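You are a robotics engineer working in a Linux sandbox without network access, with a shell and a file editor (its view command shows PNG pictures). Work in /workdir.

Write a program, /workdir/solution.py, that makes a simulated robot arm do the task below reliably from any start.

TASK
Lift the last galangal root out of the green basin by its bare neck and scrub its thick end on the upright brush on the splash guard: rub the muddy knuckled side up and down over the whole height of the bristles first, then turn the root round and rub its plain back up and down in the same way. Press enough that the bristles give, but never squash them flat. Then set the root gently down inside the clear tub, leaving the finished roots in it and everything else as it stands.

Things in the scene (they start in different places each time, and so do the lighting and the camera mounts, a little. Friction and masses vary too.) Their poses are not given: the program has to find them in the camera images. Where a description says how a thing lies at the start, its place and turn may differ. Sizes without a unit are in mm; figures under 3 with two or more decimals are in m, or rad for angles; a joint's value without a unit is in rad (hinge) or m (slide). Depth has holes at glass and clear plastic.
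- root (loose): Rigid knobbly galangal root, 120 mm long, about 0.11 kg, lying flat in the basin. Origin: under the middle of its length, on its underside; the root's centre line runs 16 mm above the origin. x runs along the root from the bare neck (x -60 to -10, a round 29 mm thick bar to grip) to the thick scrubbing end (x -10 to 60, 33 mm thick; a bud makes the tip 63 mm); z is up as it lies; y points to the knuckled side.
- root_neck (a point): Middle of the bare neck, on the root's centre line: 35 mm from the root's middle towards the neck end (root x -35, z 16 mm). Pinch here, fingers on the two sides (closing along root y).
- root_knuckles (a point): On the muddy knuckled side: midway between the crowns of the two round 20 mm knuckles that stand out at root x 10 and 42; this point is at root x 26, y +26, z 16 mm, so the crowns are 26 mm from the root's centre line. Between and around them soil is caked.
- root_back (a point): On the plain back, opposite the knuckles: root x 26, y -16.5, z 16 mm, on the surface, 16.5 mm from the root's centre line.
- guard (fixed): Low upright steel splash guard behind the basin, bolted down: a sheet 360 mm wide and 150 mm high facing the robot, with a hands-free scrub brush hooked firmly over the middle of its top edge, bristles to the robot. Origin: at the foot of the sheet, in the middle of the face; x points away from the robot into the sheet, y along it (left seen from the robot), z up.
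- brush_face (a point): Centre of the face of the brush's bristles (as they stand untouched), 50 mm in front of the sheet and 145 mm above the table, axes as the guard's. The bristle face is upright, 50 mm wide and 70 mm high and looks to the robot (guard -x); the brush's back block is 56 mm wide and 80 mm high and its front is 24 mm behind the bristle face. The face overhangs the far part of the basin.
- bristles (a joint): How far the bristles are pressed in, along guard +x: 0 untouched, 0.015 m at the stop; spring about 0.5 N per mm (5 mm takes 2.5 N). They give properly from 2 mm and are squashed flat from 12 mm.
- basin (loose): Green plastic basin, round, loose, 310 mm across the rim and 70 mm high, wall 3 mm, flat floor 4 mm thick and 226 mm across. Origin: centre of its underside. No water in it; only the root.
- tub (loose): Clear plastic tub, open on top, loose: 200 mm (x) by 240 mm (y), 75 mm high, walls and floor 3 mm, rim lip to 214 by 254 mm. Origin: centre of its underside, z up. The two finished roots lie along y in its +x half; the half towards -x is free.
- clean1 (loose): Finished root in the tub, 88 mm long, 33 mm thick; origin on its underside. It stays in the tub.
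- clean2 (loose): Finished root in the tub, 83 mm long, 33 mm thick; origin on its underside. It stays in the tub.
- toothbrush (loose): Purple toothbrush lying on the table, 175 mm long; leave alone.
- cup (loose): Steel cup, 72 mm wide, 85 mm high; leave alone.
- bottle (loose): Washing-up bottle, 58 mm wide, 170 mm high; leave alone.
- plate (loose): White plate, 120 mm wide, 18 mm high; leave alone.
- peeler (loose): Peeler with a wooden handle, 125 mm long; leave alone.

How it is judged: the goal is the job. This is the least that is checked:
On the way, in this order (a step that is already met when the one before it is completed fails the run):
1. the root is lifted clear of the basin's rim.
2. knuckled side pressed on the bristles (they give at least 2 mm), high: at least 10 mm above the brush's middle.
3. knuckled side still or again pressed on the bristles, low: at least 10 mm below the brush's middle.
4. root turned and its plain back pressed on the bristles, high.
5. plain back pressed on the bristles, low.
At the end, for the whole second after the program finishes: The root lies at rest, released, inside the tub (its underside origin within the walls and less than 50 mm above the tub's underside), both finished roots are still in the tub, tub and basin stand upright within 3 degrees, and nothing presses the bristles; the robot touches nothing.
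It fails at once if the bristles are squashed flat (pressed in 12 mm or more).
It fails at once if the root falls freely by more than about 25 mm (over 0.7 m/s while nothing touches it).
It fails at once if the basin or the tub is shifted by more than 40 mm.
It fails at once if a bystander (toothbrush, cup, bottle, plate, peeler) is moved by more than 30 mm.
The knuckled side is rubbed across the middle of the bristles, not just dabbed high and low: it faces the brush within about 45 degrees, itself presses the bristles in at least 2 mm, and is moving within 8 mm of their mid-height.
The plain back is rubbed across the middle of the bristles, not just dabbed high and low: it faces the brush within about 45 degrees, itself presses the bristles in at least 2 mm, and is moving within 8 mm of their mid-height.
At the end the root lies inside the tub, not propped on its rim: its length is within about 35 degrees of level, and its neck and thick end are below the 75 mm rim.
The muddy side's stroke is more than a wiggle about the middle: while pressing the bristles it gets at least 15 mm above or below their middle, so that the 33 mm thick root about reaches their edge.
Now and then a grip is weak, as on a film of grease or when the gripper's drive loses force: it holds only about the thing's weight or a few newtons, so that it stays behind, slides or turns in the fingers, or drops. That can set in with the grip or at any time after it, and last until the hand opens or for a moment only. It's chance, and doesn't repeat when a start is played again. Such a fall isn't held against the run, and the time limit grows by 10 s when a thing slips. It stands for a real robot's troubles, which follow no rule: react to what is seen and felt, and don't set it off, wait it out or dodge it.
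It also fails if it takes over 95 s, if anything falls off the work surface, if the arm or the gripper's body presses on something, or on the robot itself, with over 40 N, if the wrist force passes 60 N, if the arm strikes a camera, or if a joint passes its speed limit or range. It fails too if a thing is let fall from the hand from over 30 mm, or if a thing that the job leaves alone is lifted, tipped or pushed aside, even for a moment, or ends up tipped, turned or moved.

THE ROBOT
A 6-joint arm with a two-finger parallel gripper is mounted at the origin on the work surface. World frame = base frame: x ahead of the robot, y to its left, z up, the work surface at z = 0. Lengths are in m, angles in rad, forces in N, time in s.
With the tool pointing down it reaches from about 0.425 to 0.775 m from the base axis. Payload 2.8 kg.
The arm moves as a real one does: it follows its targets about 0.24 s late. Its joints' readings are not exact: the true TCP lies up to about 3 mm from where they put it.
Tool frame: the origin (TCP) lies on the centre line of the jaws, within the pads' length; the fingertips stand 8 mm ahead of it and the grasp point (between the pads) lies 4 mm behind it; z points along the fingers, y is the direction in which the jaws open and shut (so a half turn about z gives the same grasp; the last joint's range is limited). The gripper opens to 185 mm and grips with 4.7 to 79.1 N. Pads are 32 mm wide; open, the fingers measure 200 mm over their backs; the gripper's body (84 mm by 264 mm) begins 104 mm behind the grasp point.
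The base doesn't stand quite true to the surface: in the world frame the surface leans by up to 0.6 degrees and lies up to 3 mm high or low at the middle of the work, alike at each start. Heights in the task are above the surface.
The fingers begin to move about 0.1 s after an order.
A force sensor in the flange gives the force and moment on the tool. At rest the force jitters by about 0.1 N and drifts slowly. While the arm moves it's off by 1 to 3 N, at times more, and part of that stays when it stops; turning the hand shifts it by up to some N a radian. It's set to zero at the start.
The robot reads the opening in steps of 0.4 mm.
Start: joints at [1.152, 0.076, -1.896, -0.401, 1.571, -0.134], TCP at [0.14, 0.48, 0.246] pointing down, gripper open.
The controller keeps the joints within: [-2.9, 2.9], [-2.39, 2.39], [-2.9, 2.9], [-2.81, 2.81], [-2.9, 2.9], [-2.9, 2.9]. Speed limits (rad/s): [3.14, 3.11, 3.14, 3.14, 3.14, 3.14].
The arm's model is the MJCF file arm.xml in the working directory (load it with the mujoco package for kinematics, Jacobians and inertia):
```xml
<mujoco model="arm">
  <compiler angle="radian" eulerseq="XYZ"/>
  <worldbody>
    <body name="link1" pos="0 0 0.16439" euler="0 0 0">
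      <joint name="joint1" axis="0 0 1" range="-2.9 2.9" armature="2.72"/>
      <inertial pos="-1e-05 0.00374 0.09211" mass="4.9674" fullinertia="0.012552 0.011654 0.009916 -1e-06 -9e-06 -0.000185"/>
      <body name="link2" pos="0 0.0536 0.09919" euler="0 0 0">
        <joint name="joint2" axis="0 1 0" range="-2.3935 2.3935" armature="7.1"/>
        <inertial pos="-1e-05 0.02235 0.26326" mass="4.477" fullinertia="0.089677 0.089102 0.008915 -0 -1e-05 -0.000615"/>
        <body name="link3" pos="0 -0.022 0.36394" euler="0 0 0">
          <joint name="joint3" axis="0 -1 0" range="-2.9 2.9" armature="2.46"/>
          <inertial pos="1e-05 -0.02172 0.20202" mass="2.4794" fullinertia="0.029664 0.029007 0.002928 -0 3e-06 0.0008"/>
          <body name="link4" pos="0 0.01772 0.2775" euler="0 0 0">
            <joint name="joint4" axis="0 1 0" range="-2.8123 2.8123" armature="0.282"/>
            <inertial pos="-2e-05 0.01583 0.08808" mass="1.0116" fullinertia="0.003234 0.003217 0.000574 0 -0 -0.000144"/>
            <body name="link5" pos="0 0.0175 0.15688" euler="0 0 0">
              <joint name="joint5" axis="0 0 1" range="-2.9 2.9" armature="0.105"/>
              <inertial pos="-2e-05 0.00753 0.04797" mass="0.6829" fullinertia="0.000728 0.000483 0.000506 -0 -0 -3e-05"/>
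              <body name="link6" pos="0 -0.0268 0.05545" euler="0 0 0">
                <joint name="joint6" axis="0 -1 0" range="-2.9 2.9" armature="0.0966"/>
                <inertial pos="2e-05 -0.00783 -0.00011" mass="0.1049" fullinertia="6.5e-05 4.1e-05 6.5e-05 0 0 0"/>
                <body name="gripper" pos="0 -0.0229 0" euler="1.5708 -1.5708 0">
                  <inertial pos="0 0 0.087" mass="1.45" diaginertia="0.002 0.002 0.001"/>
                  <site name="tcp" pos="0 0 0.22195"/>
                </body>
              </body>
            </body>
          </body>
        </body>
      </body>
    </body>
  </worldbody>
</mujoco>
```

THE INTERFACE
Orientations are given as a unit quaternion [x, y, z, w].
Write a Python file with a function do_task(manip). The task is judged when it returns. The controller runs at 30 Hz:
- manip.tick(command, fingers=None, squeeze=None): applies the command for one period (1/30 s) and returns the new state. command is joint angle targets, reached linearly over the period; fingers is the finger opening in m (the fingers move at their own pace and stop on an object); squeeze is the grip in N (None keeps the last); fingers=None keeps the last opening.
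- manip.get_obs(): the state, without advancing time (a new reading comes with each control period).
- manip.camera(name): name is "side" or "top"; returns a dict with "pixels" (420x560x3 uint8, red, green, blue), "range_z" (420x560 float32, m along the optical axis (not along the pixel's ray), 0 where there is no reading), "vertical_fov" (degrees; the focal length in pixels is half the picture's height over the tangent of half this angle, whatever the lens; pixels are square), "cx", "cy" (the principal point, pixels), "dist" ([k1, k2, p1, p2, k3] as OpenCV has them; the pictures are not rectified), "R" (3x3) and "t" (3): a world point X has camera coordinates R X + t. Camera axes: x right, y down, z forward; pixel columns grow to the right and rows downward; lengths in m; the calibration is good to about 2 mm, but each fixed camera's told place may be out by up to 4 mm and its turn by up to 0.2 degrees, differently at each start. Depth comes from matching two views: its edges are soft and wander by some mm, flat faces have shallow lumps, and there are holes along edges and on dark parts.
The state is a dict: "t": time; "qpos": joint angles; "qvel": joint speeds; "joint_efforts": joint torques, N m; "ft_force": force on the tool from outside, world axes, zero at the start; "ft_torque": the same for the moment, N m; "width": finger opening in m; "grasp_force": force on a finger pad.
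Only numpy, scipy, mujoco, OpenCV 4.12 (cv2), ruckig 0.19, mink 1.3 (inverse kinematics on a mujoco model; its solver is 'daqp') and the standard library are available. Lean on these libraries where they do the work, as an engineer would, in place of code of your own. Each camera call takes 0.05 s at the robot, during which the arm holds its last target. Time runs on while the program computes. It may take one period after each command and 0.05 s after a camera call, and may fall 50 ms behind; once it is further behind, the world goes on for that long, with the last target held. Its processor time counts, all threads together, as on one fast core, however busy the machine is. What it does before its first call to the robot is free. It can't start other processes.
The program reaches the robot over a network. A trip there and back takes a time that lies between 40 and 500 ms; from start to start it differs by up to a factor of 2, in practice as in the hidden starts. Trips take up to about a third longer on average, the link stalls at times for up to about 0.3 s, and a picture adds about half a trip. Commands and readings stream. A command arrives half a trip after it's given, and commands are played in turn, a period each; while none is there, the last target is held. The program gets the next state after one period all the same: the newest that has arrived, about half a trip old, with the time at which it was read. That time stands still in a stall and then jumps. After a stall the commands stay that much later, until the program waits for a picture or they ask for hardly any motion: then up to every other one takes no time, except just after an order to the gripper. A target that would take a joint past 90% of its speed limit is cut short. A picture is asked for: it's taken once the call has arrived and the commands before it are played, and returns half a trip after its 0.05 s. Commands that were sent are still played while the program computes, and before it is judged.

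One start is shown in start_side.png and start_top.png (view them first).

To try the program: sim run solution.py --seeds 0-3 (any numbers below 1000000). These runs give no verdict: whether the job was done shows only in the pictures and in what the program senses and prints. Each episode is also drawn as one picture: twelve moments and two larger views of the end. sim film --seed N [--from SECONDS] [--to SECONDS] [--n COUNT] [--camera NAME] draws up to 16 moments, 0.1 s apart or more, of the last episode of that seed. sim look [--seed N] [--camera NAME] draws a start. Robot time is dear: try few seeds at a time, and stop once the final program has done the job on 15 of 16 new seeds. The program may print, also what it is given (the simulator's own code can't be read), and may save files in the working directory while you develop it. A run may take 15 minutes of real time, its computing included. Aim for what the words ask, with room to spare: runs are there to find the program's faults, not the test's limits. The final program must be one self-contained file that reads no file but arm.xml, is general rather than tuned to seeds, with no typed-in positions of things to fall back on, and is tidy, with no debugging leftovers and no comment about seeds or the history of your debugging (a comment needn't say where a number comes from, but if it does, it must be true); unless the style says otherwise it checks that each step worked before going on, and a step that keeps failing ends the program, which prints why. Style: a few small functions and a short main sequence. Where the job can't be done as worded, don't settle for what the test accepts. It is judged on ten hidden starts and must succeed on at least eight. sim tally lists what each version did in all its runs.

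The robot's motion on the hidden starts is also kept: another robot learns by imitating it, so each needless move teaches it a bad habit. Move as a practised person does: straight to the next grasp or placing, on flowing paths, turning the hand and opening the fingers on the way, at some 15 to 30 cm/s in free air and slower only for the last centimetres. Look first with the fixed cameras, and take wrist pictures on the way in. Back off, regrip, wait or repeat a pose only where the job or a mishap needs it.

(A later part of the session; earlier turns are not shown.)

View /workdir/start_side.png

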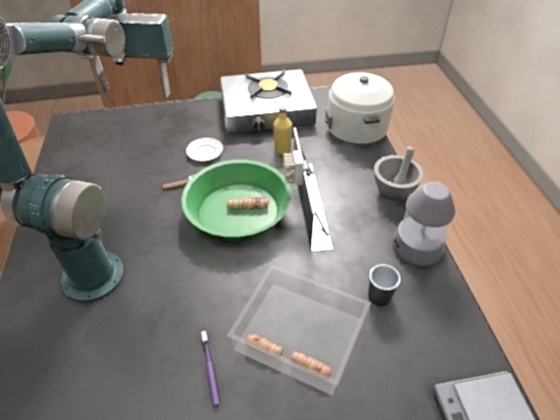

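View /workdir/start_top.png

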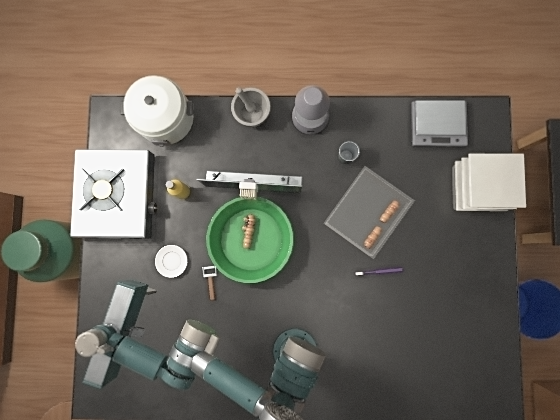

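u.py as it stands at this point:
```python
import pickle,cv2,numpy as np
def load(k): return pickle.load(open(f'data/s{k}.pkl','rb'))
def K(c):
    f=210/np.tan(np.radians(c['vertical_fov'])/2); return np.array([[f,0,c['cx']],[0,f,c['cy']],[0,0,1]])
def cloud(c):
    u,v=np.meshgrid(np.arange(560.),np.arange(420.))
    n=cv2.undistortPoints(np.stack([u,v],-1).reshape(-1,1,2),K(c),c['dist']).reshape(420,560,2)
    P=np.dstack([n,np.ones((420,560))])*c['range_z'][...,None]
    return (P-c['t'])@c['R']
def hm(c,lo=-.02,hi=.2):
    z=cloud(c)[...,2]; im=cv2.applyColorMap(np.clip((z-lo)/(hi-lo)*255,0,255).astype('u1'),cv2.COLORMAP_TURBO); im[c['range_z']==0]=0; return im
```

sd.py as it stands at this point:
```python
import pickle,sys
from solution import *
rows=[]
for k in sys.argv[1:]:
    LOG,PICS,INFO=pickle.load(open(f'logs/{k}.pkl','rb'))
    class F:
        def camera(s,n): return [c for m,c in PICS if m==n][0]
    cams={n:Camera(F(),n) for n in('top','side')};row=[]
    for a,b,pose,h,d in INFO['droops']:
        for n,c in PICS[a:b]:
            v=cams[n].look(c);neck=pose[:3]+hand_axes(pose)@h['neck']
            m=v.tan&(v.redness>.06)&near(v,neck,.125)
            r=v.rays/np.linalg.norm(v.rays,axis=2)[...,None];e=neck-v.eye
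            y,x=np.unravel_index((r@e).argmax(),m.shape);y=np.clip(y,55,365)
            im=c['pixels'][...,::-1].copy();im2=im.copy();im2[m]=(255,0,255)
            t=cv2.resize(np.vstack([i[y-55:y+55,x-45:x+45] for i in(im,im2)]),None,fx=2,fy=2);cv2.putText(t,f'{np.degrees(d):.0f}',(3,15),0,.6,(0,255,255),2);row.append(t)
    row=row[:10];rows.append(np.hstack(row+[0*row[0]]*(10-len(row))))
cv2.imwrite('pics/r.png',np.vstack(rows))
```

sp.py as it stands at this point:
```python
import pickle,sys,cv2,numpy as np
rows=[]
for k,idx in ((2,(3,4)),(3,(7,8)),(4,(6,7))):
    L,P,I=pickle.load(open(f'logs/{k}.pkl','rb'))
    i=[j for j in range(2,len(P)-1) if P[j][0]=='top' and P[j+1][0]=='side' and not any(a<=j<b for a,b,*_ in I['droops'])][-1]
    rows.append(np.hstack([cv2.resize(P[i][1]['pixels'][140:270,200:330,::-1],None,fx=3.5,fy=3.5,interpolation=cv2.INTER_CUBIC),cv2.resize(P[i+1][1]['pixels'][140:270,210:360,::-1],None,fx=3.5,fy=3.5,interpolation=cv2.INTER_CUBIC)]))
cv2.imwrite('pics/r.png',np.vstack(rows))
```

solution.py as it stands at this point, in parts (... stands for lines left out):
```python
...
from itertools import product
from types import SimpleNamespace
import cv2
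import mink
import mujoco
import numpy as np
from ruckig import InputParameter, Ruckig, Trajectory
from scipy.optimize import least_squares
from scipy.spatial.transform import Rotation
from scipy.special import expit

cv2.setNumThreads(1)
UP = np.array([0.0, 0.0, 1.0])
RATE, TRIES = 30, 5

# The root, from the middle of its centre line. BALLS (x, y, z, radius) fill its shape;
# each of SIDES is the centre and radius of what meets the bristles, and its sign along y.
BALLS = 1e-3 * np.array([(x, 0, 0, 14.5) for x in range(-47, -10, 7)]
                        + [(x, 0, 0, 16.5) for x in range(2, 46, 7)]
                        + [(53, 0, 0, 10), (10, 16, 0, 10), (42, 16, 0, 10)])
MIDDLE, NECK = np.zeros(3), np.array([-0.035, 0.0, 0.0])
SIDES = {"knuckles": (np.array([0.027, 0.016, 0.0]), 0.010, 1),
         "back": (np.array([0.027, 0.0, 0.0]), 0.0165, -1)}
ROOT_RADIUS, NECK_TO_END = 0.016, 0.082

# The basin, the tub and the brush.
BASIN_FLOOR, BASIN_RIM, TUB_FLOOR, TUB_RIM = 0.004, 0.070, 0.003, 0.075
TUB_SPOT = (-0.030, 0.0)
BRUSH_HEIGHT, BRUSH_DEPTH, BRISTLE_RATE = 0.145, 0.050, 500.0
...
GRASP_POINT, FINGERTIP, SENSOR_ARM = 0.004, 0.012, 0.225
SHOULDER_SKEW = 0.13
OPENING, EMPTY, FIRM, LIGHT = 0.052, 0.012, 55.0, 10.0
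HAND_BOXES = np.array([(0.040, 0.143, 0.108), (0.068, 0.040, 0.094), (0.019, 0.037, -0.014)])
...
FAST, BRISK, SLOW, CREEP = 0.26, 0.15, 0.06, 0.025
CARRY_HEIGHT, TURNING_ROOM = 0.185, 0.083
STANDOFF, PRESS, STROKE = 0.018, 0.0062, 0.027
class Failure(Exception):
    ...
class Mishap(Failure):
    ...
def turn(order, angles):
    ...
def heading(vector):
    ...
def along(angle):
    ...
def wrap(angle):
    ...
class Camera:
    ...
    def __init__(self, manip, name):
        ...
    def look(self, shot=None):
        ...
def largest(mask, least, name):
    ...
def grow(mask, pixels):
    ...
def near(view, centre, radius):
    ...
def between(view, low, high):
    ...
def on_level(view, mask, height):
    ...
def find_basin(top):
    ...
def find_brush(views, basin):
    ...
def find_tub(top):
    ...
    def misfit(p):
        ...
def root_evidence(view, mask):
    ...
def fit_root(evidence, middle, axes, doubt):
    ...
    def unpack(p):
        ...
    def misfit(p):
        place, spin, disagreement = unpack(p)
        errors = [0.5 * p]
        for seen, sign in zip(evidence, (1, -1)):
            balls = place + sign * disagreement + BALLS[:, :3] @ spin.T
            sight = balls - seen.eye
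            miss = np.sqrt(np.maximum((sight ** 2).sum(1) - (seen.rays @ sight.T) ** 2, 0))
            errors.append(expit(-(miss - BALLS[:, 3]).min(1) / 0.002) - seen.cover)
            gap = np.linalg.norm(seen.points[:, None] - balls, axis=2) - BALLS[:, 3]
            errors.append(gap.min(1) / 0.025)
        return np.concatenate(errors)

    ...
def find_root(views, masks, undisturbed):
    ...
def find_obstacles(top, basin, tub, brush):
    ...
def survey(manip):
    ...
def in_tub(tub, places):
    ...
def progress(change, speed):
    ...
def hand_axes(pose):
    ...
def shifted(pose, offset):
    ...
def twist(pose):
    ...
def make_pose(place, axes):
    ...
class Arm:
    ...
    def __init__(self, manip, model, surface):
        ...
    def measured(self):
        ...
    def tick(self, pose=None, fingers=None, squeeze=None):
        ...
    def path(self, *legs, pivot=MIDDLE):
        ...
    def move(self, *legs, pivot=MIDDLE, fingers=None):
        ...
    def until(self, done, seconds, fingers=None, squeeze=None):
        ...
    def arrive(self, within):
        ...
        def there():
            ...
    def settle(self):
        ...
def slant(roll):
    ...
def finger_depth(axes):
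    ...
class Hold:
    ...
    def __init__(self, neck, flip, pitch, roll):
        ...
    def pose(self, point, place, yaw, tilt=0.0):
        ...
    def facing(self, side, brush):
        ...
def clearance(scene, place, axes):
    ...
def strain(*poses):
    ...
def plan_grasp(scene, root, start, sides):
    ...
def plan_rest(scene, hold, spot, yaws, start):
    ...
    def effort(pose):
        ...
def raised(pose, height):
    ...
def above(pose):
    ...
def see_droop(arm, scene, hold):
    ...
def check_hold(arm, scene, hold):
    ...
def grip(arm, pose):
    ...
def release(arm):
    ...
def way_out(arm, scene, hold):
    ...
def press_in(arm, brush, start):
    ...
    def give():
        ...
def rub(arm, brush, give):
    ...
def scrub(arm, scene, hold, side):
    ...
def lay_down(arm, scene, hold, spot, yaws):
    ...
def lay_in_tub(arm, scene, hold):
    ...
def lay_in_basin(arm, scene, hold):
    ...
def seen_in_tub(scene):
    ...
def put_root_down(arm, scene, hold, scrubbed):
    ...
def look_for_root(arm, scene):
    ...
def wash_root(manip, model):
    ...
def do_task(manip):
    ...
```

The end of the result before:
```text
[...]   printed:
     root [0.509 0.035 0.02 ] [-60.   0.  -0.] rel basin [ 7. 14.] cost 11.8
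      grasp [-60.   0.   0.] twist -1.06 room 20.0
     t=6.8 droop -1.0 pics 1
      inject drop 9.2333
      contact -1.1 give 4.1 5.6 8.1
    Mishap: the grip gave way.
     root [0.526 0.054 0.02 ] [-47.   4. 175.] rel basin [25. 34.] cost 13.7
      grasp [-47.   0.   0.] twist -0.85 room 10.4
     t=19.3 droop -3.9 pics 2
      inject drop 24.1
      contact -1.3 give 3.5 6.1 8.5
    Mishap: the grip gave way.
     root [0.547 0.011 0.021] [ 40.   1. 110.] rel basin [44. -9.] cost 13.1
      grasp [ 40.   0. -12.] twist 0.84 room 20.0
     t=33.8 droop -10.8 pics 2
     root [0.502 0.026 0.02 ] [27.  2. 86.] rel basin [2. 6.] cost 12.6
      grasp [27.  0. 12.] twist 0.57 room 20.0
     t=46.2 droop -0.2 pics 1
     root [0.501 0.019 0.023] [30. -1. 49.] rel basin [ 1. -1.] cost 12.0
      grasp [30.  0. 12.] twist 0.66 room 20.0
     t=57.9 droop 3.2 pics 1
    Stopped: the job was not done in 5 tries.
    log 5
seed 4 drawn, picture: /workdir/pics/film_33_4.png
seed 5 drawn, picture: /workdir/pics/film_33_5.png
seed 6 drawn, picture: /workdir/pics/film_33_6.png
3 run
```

```bash
cd /workdir; OMP_NUM_THREADS=1 python refit.py 5 6 7
```

View /workdir/pics/r.png

```text
0 5 3 cpu 0.26 [-47.4   3.9 175.1] [30.2 29.7 29.9 30.2 17.7 18.2 14.2 13.7] [  56.   61.   79. -124.  -14.   66.  173.  175.]
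1 5 7 cpu 0.20 [ 39.8   1.3 109.5] [19.7 19.  19.1 19.6 14.3 13.4 13.1 13.8] [  66.   71.   87. -112.  -66.  103.  110.  114.]
2 5 11 cpu 0.22 [26.6  1.6 86.1] [27.8 27.2 27.5 27.9 15.  12.6 12.7 14.5] [  61.   67.   77. -113.  -60.   86.   89.  114.]
3 5 14 cpu 0.21 [30.2 -0.8 49.4] [27.7 27.  27.3 27.5 12.4 12.  18.1 19.9] [  61.   67.   82. -113.   45.   49.  114.  161.]
4 5 17 cpu 0.22 [31.  -1.2 -1.5] [26.5 25.9 26.1 26.6 12.7 13.2 18.2 18. ] [  58.   64.   90. -117.   -1.    1.  127.  160.]
5 6 3 cpu 0.26 [-106.9    3.7 -164.2] [15.9 15.1 13.  12.4 28.7 27.7 27.5 28.6] [ -39.   44.  161. -164.  -70.   89.  105. -112.]
6 6 7 cpu 0.23 [ 37.1  -2.7 -14.1] [23.6 22.9 23.  23.5 12.7 13.5 15.7 16. ] [  65.   69.   92. -112.  -14.  -10.  123.  145.]
7 6 10 cpu 0.25 [-79.8   4.4 176.9] [31.5 31.1 31.6 31.8 19.4 20.1 22.3 15.5] [ -69.   60.   96. -138.  -19.   47.  118.  177.]
8 7 3 cpu 0.24 [-66.5   1.2  -1.1] [26.8 26.4 27.  26.8 15.8 16.4 20.7 19.5] [  50.   55.   70. -148.   -1.    7.  111.  157.]
9 7 6 cpu 0.26 [-83.7   0.6 -11.6] [25.2 23.6 24.1 24.5 14.9 15.9 17.9 17.8] [ -81.   63.   72. -138.  -12.   33.  119.  144.]
10 7 9 cpu 0.26 [-80.6   4.2 156.5] [25.2 23.7 24.3 24.7 18.4 17.8 18.1 17.3] [ -78.   56.   71. -131.  -37.   64.  112.  157.]
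```

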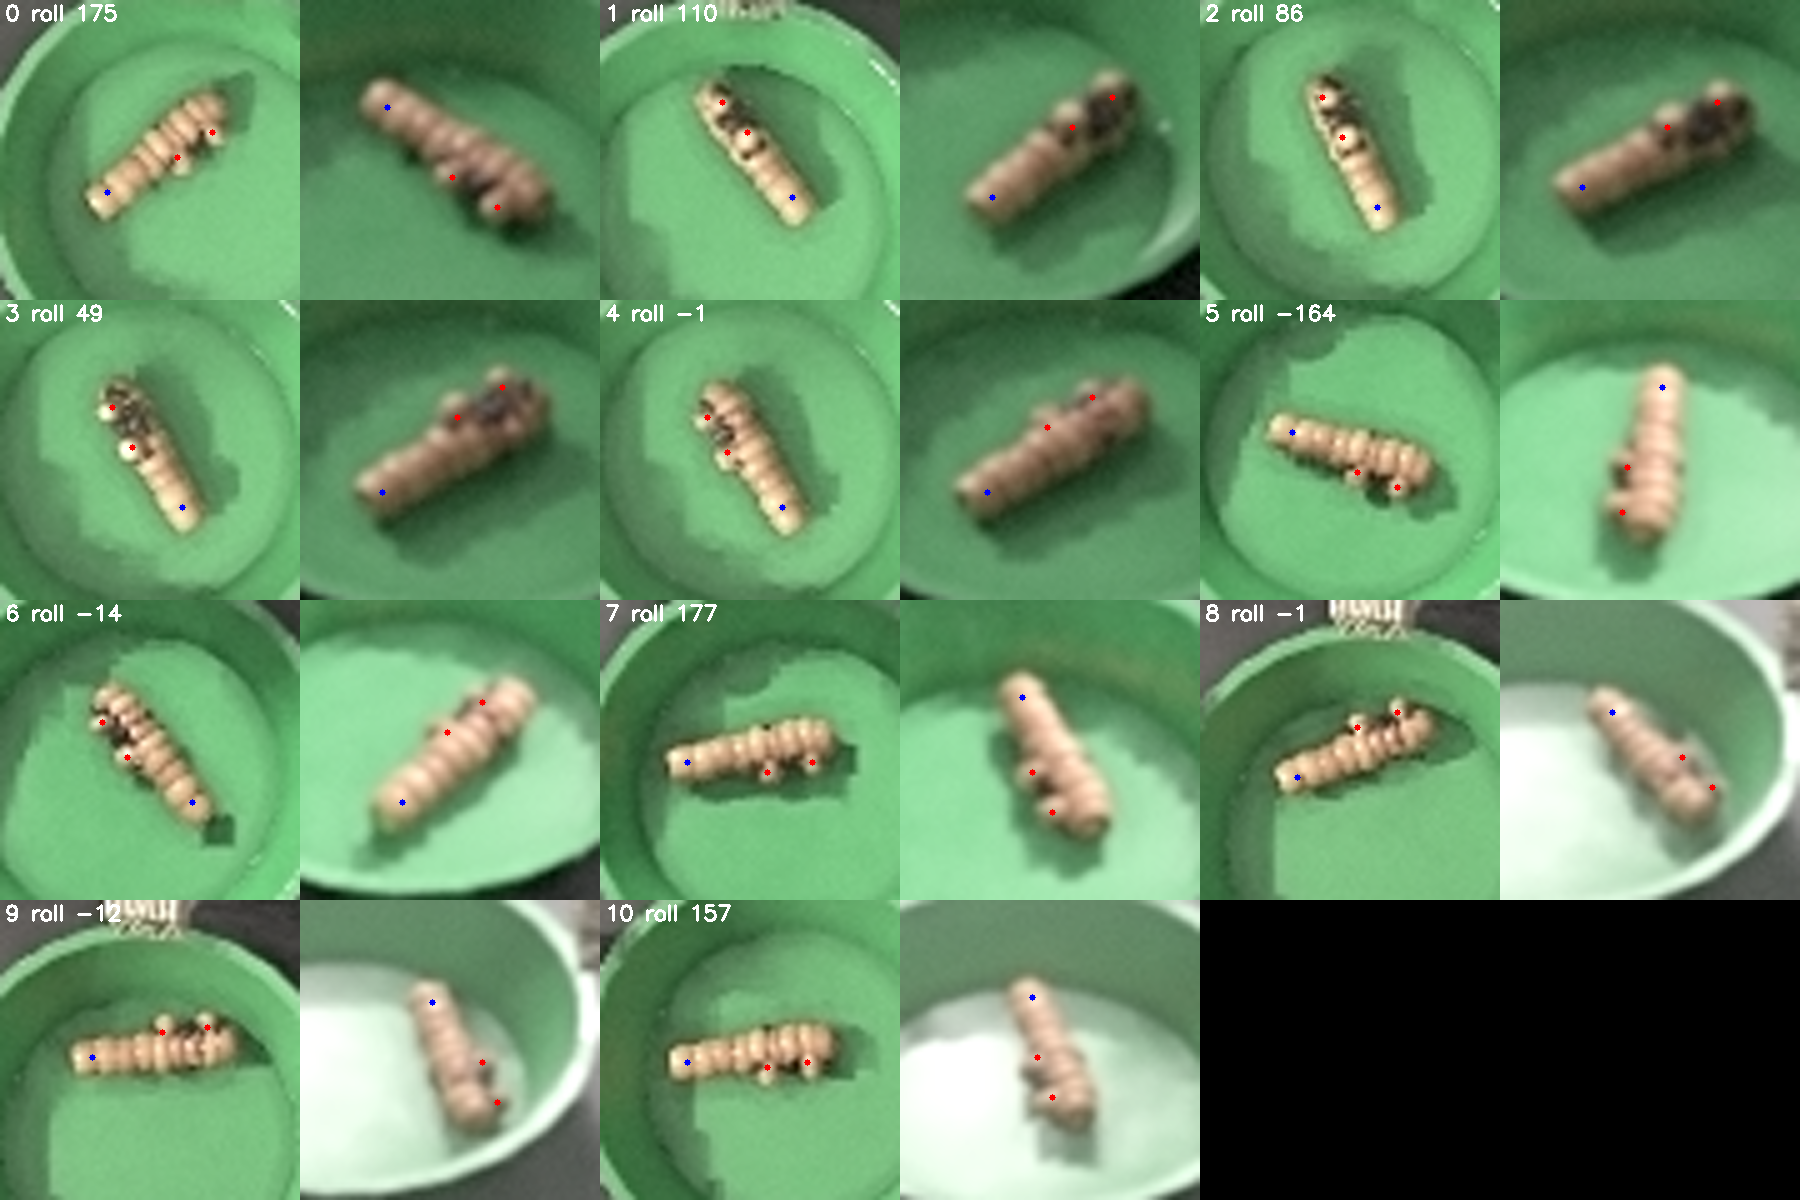

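```bash
cd /workdir; cat > scan.py <<'E'
import pickle,sys,re
import numpy as np
from u import load
from multiprocessing import Pool
import solution as S
from solution import *
cases=[]
truth={(2,3):90,(3,4):0,(3,7):180,(4,6):180,(5,3):180,(5,7):90,(5,11):90,(5,14):50,(5,17):0,(6,3):180,(6,7):0,(6,10):180,(7,3):0,(7,6):0,(7,9):180}
for (k,i),r in truth.items():
    L,P,I=pickle.load(open(f'logs/{k}.pkl','rb'))
    class F:
        def camera(s,n): return [c for m,c in P if m==n][0]
    sc=survey(F());views=[c.look(P[i+j][1]) for j,c in enumerate(sc.cameras)]
    fresh = [v.tan & ~old & between(v, 0, 0.12) for v, old in zip(views, sc.others)]
    centre = views[0].points[largest(fresh[0], 60, "root")].mean(0)
    ms=[m & near(v, centre, 0.08) for v, m in zip(views, fresh)]
    cases.append(([root_evidence(v,m) for v,m in zip(views,ms)],find_root(views,ms,False),r))
for k in range(12):
    d=load(k)
    class F:
        def camera(s,n): return d[n][0]
    sc=survey(F());views=[c.first for c in sc.cameras]
    cases.append(([root_evidence(v,v.tan & near(v, sc.basin, 0.13) & between(v, -0.01, 0.06)) for v in views],sc.root,0))
src=open('solution.py').read()
def run(p):
    ky,kr,dr,soft,dep=p
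    g={};exec(src.replace('min(1) / 0.002',f'min(1) / {soft}').replace('min(1) / 0.025',f'min(1) / {dep}'),g)
    B=g['BALLS'];B[-2:,1]=ky*1e-3;B[-2:,3]=kr*1e-3;B[:-2,3]+=dr*1e-3
    out=[];M=[];C=[]
    for ev,r,t in cases:
        fs=[g['fit_root'](ev,r.middle,turn('ZX',[heading(r.axes[:,0]),np.radians(a)]),[0.02, 0.02, 0.01, 0.5, 0.3, 0.3]) for a in(0,60,120,180)]
        ro=np.array([Rotation.from_matrix(f.axes).as_euler('ZYX',degrees=True)[2] for f in fs]);c=np.array([f.cost for f in fs])
        e=np.degrees(wrap(np.radians(ro-t)));out.append(e[c.argmin()]);C.append(c.min())
        if t in(0,180):M.append(c[abs(e)>40].min()-c[abs(e)<=40].min(initial=99))
    return f'{p} cost {np.mean(C):.1f} margin min {np.sort(M)[:3].round(1)} mean {np.median(M):.1f} err {np.array(out).round().astype(int).tolist()}'
ps=[(16,10,0,.002,.025),(18,8,0,.002,.025),(16,8,0,.002,.025),(16,10,-1,.002,.025),(16,10,1,.002,.025),(18,8,-1,.002,.025),(18,8,1,.002,.025),(16,10,0,.0025,.025),(18,8,0,.0025,.025),(16,8,0,.0025,.025),(18,8,0,.002,.012),(19,6,0,.002,.025),(18,8,0,.0015,.025),(18,8,0,.003,.025),(18,8,0,.0025,.05),(19,6,0,.0025,.025)]
for l in Pool(4).map(run,ps):print(l)
E
OMP_NUM_THREADS=1 python scan.py
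```

```text
(16, 10, 0, 0.002, 0.025) cost 14.6 margin min [0.5 0.6 1.3] mean 3.0 err [19, -20, -11, 17, -4, 20, -4, -1, -1, 7, -14, -3, -1, -8, -24, 0, -4, -9, -20, -11, -16, -5, 14, -11, 4, -34, -27]
(18, 8, 0, 0.002, 0.025) cost 14.7 margin min [0.4 0.8 2. ] mean 2.9 err [17, -15, -9, 10, -1, 26, -7, -4, 1, 0, -10, -2, 2, -5, -17, -3, -6, -5, -15, -8, -10, -2, 11, -14, 1, -27, -21]
(16, 8, 0, 0.002, 0.025) cost 14.9 margin min [1.1 1.1 2. ] mean 3.0 err [17, -8, -1, 2, 6, 24, -13, -9, 5, 1, -4, 4, 8, 2, -5, -8, -12, 2, -9, -2, -5, 5, 6, -15, -6, -18, -15]
(16, 10, -1, 0.002, 0.025) cost 16.4 margin min [1.  1.4 2.6] mean 3.7 err [20, -17, -9, 15, -1, 22, -6, -4, -1, -2, -12, -2, 2, -4, -19, -1, -9, -6, -18, -10, -13, -2, 13, -14, 0, -30, -24]
(16, 10, 1, 0.002, 0.025) cost 14.7 margin min [-0.4  0.   1.2] mean 1.9 err [19, -23, -14, 19, -7, 15, -2, 2, -4, 4, -15, -3, -4, -11, -29, 2, -2, -11, -22, -12, -17, -9, 17, -9, 8, 74, -29]
(18, 8, -1, 0.002, 0.025) cost 16.8 margin min [1.1 1.5 2.7] mean 3.8 err [18, -12, -8, 14, -1, 25, -9, -6, 2, -4, -8, -3, 4, -2, -14, -3, -8, -4, -13, -7, -9, 1, 12, -15, -3, -23, -18]
(18, 8, 1, 0.002, 0.025) cost 14.6 margin min [-0.4  0.   1.2] mean 2.1 err [17, -17, -11, 10, -4, 13, -5, -2, 1, 3, -11, -1, -1, -8, -18, -1, -3, -8, -17, -9, -12, -4, 14, -12, 5, 69, -22]
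(16, 10, 0, 0.0025, 0.025) cost 11.5 margin min [0.3 0.4 1.2] mean 2.6 err [19, -21, -12, 20, -6, 20, -2, 1, -4, 10, -15, -4, -2, -11, -26, 2, -3, -10, -21, -12, -16, -6, 16, -10, 6, -35, -28]
(18, 8, 0, 0.0025, 0.025) cost 11.6 margin min [0.2 0.6 1.8] mean 2.6 err [17, -16, -10, 16, -3, 24, -5, -2, 0, 1, -11, -3, 1, -6, -20, -1, -5, -6, -16, -8, -10, -3, 14, -12, 2, -28, -22]
(16, 8, 0, 0.0025, 0.025) cost 11.7 margin min [0.9 0.9 1.7] mean 2.6 err [18, -9, -2, 6, 5, 16, -10, -8, 5, 2, -5, 3, 7, 0, -5, -6, -11, 1, -10, -3, -5, 4, 7, -14, -4, -19, -16]
(18, 8, 0, 0.002, 0.012) cost 19.1 margin min [-0.4  0.1  1.9] mean 3.1 err [12, -14, -9, 7, -4, 13, -1, 0, 3, -1, -7, -6, 3, -2, -116, 0, -4, -4, -14, -6, -8, -1, 12, -7, 4, -25, -18]
(19, 6, 0, 0.002, 0.025) cost 15.0 margin min [0.9 1.1 2. ] mean 2.8 err [17, -7, -3, 3, 3, 18, -13, -10, 7, -2, -3, 3, 6, 1, -3, -8, -9, 1, -7, -2, -2, 4, 6, -14, -6, -17, -12]
(18, 8, 0, 0.0015, 0.025) cost 19.5 margin min [0.5 0.8 2.2] mean 3.3 err [17, -14, -8, 8, 0, 25, -9, -5, 2, -1, -9, -1, 2, -4, -13, -4, -8, -4, -14, -7, -11, -1, 11, -14, -1, -26, -19]
(18, 8, 0, 0.003, 0.025) cost 9.8 margin min [0.1 0.4 1. ] mean 2.2 err [17, -18, -12, 20, -5, 16, -3, 0, -1, 2, -12, -5, -1, -9, -24, 1, -3, -8, -17, -10, -11, -6, 17, -10, 4, -30, -24]
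(18, 8, 0, 0.0025, 0.05) cost 10.4 margin min [0.2 0.8 1.7] mean 2.6 err [24, -17, -11, 17, -2, 26, -7, -3, -1, 0, -11, -3, 0, -7, -19, -2, -6, -6, -16, -9, -11, -4, 15, -15, 1, -29, -23]
(19, 6, 0, 0.0025, 0.025) cost 11.8 margin min [0.7 0.9 1.8] mean 2.5 err [18, -8, -5, 5, 1, 18, -10, -8, 5, -1, -4, 2, 4, -1, -6, -6, -7, 0, -8, -3, -2, 2, 8, -12, -4, -19, -14]
```

```bash
cd /workdir; python - <<'E'
s=open('solution.py').read()
def R(a,b):
    global s
    assert s.count(a)==1,a
    s=s.replace(a,b)
R("(10, 16, 0, 10), (42, 16, 0, 10)","(10, 19, 0, 6), (42, 19, 0, 6)")
R("RATE, TRIES = 30, 5","RATE, TRIES = 30, 6")
R("fill its shape;","fill its outline;")
open('solution.py','w').write(s)
E
cat > fault_weak.py <<'E'
C={}
def FAULT(arm,tag,f,s):
    n=C[tag]=C.get(tag,0)+1
    if tag==WHERE and n==WHEN: C['weak']=1; print('  inject weak',arm.state['t'])
    if f and f>.04: C['weak']=0
    return (f,4.7) if C.get('weak') else (f,s)
class M(M):
    def __init__(s,m): s.m=m;s.get_obs=m.get_obs
    def tick(s,q,f,sq):
        st=dict(s.m.tick(q,f,sq))
        if C.get('weak') and st['grasp_force']>0: st['grasp_force']=54.
        return st
E
cat > fault_hang.py <<'E'
_grip=grip;C={}
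def grip(arm,pose):
    _grip(arm,pose)
    if C: return
    C[1]=1;w=arm.grip_holds;arm.grip_holds=None
    h=INFO['hold'];f=along(pose[3]+h.flip)
    # pivot the root in the fingers by levering the hand while the root stays put
    for lean,z0 in((.6,0),):
        arm.until(lambda:False,.3,None,4.7)
        p=make_pose(pose[:3]+.004*UP,turn('ZYZ',[pose[3]+h.flip,-lean,h.flip]));arm.move((p,.1,0));arm.until(lambda:False,.5);arm.until(lambda:False,.3,None,FIRM)
        a=lean+.45
        p=make_pose(pose[:3]+.004*UP+.082*((1-np.cos(a))*f+np.sin(a)*UP),turn('ZYZ',[pose[3]+h.flip,.45,h.flip]))
        arm.move((shifted(p,.01*UP),.08,0));arm.move((shifted(p,-.001*UP),.05,0))
    arm.move((make_pose(p[:3]+.04*UP,hand_axes(pose)),.1,0))
    arm.grip_holds=w
_pg2=plan_grasp
def plan_grasp(*a):
    p,h=_pg2(*a);INFO['hold']=h;return p,h
_do2=_do
def _do(m):
    try:_do2(m)
    finally: INFO.pop('hold')
E
(cat solution.py devtail.py fault_weak.py; echo "WHERE,WHEN='scrub',2") > dev.py; sim run dev.py --seeds 12 &
(cat solution.py devtail.py fault_weak.py; echo "WHERE,WHEN='rub',130") > dev2.py; sim run dev2.py --seeds 13 >o2 &
(cat solution.py devtail.py fault_drop.py; echo "WHERE,WHEN='lay_down',32") > dev3.py; sim run dev3.py --seeds 14 >o3 &
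(cat solution.py devtail.py fault_hang.py) > dev4.py; sim run dev4.py --seeds 2 >o4; wait; cat o2 o3 o4
```

```text
seed 12: ran (46.34 s, 0.41 s of it while the program computed)
  peaks (forces smoothed over 0.04 s; joint_speed as a share of its limit): {'wrist_N': 10.82, 'joint_speed': 0.56}
  printed:
     root [0.378 0.321 0.02 ] [-158.    0.   -0.] rel basin [-15.  22.] cost 14.4
      grasp [22.  0.  0.] twist -0.18 room 20.0
      inject weak 3.8833
     t=6.0 droop -1.1 pics 1
      contact -4.7 give -0.4 5.7 7.8
    Mishap: the bristles gave -0.4 mm in a stroke.
     t=11.3 droop 87.4 pics 1
     root [0.392 0.308 0.019] [-59.   1.   4.] rel basin [-1.  8.] cost 13.5
      grasp [121.   0.   0.] twist 1.5 room 20.0
     t=24.0 droop -2.1 pics 1
      contact -3.4 give 4.0 6.4 8.6
     t=29.1 droop 1.0 pics 1
     t=32.6 droop -7.3 pics 1
      contact -8.3 give 3.9 6.2 8.2
     t=37.6 droop -1.9 pics 1
     t=40.9 droop -2.2 pics 2
    Done: the root is scrubbed on both sides and lies in the tub.
    log 10
seed 12 drawn, picture: /workdir/pics/film_35_12.png
1 run
seed 13: ran (46.73 s, 0.34 s of it while the program computed)
  peaks (forces smoothed over 0.04 s; joint_speed as a share of its limit): {'wrist_N': 5.32, 'joint_speed': 0.65}
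  printed:
     root [0.486 0.238 0.02 ] [-33.  -0.   0.] rel basin [18. 26.] cost 13.8
      grasp [-33.   0.   0.] twist -0.96 room 18.9
     t=6.2 droop -1.5 pics 1
      contact -1.0 give 3.8 5.9 8.6
     t=11.6 droop 0.8 pics 1
     t=14.9 droop -7.4 pics 1
      inject weak 17.6083
      contact -6.6 give 0.8 4.1 8.2
    Mishap: the bristles gave 0.8 mm in a stroke.
     t=21.3 droop 4.9 pics 2
     root [0.471 0.216 0.02 ] [60. -3. -6.] rel basin [3. 5.] cost 12.2
      grasp [60.  0.  0.] twist 0.78 room 20.0
     t=33.1 droop 0.3 pics 2
      contact -3.9 give 3.6 6.1 9.3
     t=38.4 droop 2.0 pics 2
     t=41.4 droop 0.9 pics 2
    Done: the root is scrubbed on both sides and lies in the tub.
    log 9
seed 13 drawn, picture: /workdir/pics/film_36_13.png
1 run
seed 14: ran (40.46 s, 0.35 s of it while the program computed)
  peaks (forces smoothed over 0.04 s; joint_speed as a share of its limit): {'wrist_N': 5.69, 'joint_speed': 0.53}
  printed:
     root [0.47  0.026 0.02 ] [83. -0. -0.] rel basin [11.  4.] cost 16.1
      grasp [-97.  10.   0.] twist -1.54 room 8.8
     t=8.3 droop 0.4 pics 1
      contact 2.9 give 3.4 6.0 8.6
     t=14.1 droop 2.1 pics 1
     t=17.3 droop 0.1 pics 2
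      contact -0.0 give 3.6 6.0 8.7
     t=23.0 droop 3.1 pics 2
      inject drop 24.5417
    Mishap: the grip gave way.
     root [0.525 0.019 0.02 ] [-47.  -0.  11.] rel basin [65. -0.] cost 19.4
      grasp [-47.   0.   0.] twist -0.78 room 2.8
     t=35.4 droop 1.0 pics 1
    Done: the root is scrubbed on both sides and lies in the tub.
    log 8
seed 14 drawn, picture: /workdir/pics/film_34_14.png
1 run
seed 2: ran (46.33 s, 0.38 s of it while the program computed)
  peaks (forces smoothed over 0.04 s; joint_speed as a share of its limit): {'wrist_N': 3.98, 'joint_speed': 0.65}
  printed:
     root [0.514 0.058 0.02 ] [-63.   0.  -0.] rel basin [-15.  -2.] cost 17.8
      grasp [-63.   0.   0.] twist -1.15 room 20.0
     t=10.6 droop 29.8 pics 1
    Mishap: the root turned in the fingers by 30 degrees.
     t=12.6 droop 30.6 pics 1
     root [0.538 0.057 0.019] [-60.   1.   2.] rel basin [ 9. -2.] cost 16.9
      grasp [-60.   0.   0.] twist -1.08 room 20.0
     t=24.0 droop -2.0 pics 1
      contact -2.9 give 3.5 5.7 8.5
     t=29.4 droop -0.6 pics 1
     t=32.6 droop -4.8 pics 2
      contact -9.9 give 3.7 5.8 8.5
     t=37.6 droop -1.4 pics 2
     t=40.9 droop 1.2 pics 2
    Done: the root is scrubbed on both sides and lies in the tub.
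    log 11
seed 2 drawn, picture: /workdir/pics/film_37_2.png
1 run
```

```bash
cd /workdir; cat > lev.py <<'E'
import pickle,sys,numpy as np
from itertools import groupby
for k in sys.argv[1:]:
    L,P,I=pickle.load(open(f'logs/{k}.pkl','rb'));b=I['brush'];ax=np.c_[b['inward'],b['across'],(0,0,1)]
    G=[(t,list(g)) for t,g in groupby(L,lambda l:l['tag'])]
    for (t,g),(t2,g2) in zip(G,G[1:]):
        if t=='press_in' and t2=='rub':
            T0=np.median([l['ft_torque'] for l in g[:10]],0);T=(np.array([l['ft_torque'] for l in g+g2])-T0)@ax
            n=len(g);p=g2[0]['pose'];r=(p[:3]-b['face'])@ax*1e3
            lv=T[:,2]/T[:,1]*225*np.sign(-r[1])
            print(k,'hand',r.round(1),'yaw',np.degrees(p[3]-b['yaw']).round(),'guard',round(np.degrees(b['yaw']),1),'w %.1f %.1f'%(g[0]['width']*1e3,g2[len(g2)//2]['width']*1e3),'lever',lv[n-3:n+len(g2):12].round())
E
python lev.py 0 1 3 4 6 7 8 9 10 11; python sd.py 9 10 11
```

View /workdir/pics/r.png

View /workdir/pics/film_35_12.png

```text
0 hand [-24.3  62.   31. ] yaw 90.0 guard -7.4 w 28.8 28.8 lever [40. 41. 47. 45. 42. 41. 48. 47. 43.]
0 hand [-19.3 -62.   31. ] yaw -90.0 guard -7.4 w 28.8 28.8 lever [77. 80. 88. 86. 85. 81. 85. 84. 88.]
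1 hand [-22.3  62.   30.4] yaw 90.0 guard 6.2 w 29.2 29.2 lever [70. 68. 72. 75. 70. 67. 74. 72. 72.]
1 hand [-11.6 -62.   32.6] yaw -90.0 guard 6.2 w 29.2 29.2 lever [33. 36. 38. 38. 35. 37. 35. 39. 40.]
3 hand [-20.5  62.1  34.9] yaw -90.0 guard 1.3 w 28.8 28.8 lever [35. 38. 38. 41.]
3 hand [-21.7 -62.2  29. ] yaw 90.0 guard 1.3 w 28.8 28.8 lever [71. 74. 74. 77. 75. 72. 73. 75. 77.]
3 hand [-12.   62.2  31. ] yaw -90.0 guard 1.3 w 28.8 28.8 lever [46. 39. 39. 45. 42. 40. 40. 46. 42.]
4 hand [-17.9  62.   30.9] yaw 90.0 guard 3.4 w 28.8 28.8 lever [45. 44. 42. 42. 40. 42. 45. 41. 33.]
4 hand [-13.4 -62.   31. ] yaw -90.0 guard 3.4 w 28.8 28.8 lever [82. 85. 85. 86. 82. 79. 79.]
4 hand [-11.2  62.1  31. ] yaw 90.0 guard 3.4 w 28.8 28.8 lever [86. 99. 97. 98. 92. 91. 91. 95. 96.]
6 hand [-18.6  62.1  31. ] yaw -90.0 guard -3.1 w 28.8 28.8 lever [80. 69. 70. 78. 66. 61.]
6 hand [-18.2 -62.4  34.7] yaw 90.0 guard -3.1 w 28.8 28.8 lever [87. 79. 84.]
6 hand [-18.5  63.2  34.9] yaw -90.0 guard -3.1 w 28.8 28.8 lever [26. 37.]
6 hand [-17.9 -62.3  30.1] yaw 90.0 guard -3.1 w 28.8 28.8 lever [57. 72. 73. 84. 80. 74. 71. 74. 75.]
6 hand [-9.3 62.3 31. ] yaw -90.0 guard -3.1 w 28.8 28.8 lever [72. 72. 75. 82. 81. 72. 71. 88. 74.]
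7 hand [-20.2  62.   31.1] yaw -90.0 guard -6.3 w 28.8 28.8 lever [39. 38. 40. 44. 38.]
7 hand [-20.1  62.1  31.3] yaw -90.0 guard -6.3 w 28.8 28.8 lever [70. 64. 64.]
7 hand [-19.6  62.1  40.3] yaw -90.0 guard -6.3 w 28.4 28.4 lever [153. 146. 152. 156.]
7 hand [-19.2 -62.4  28.3] yaw 90.0 guard -6.3 w 28.8 28.8 lever [81. 79. 78. 81. 80. 74. 75. 80. 82.]
7 hand [-13.1  62.4  32.6] yaw -90.0 guard -6.3 w 28.8 28.8 lever [51. 57. 59. 64. 62. 57. 59. 61. 60.]
8 hand [-16.9  62.   31. ] yaw 90.0 guard 4.9 w 28.8 28.8 lever [65. 84. 77. 78. 80. 79. 77. 79. 76.]
8 hand [-10.3 -62.   31. ] yaw -90.0 guard 4.9 w 28.8 28.8 lever [121. 119. 119. 124. 109. 115. 120. 125. 120.]
9 hand [-20.8  62.   30.9] yaw -90.0 guard -3.8 w 28.8 28.8 lever [38. 41. 48. 44. 43. 43. 43. 51. 42.]
9 hand [-16.9 -62.   31. ] yaw 90.0 guard -3.8 w 28.8 28.8 lever [71. 80. 77. 83. 80. 79. 77. 83.]
9 hand [-14.2 -63.3  31. ] yaw 90.0 guard -3.8 w 28.8 28.8 lever [70. 69. 72. 76. 72. 69. 67. 69. 77.]
10 hand [-24.5  62.   31.1] yaw 90.0 guard -5.3 w 28.8 28.8 lever [39. 41. 47. 52. 43.]
10 hand [-23.2  62.   29.8] yaw 90.0 guard -5.3 w 28.8 28.8 lever [50. 44. 48. 56. 45. 47. 48. 49. 49.]
10 hand [-18.6 -62.   31. ] yaw -90.0 guard -5.3 w 28.8 28.8 lever [83. 81. 86. 93. 83. 80. 87. 89. 75.]
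11 hand [-22.7  62.1  30.4] yaw -90.0 guard -5.9 w 29.2 29.2 lever [42. 43. 44. 50. 48. 46. 45. 45. 46.]
11 hand [-20.2 -62.1  31. ] yaw 90.0 guard -5.9 w 29.2 29.2 lever [87. 84. 82. 84. 85. 79. 83. 86. 81.]
```

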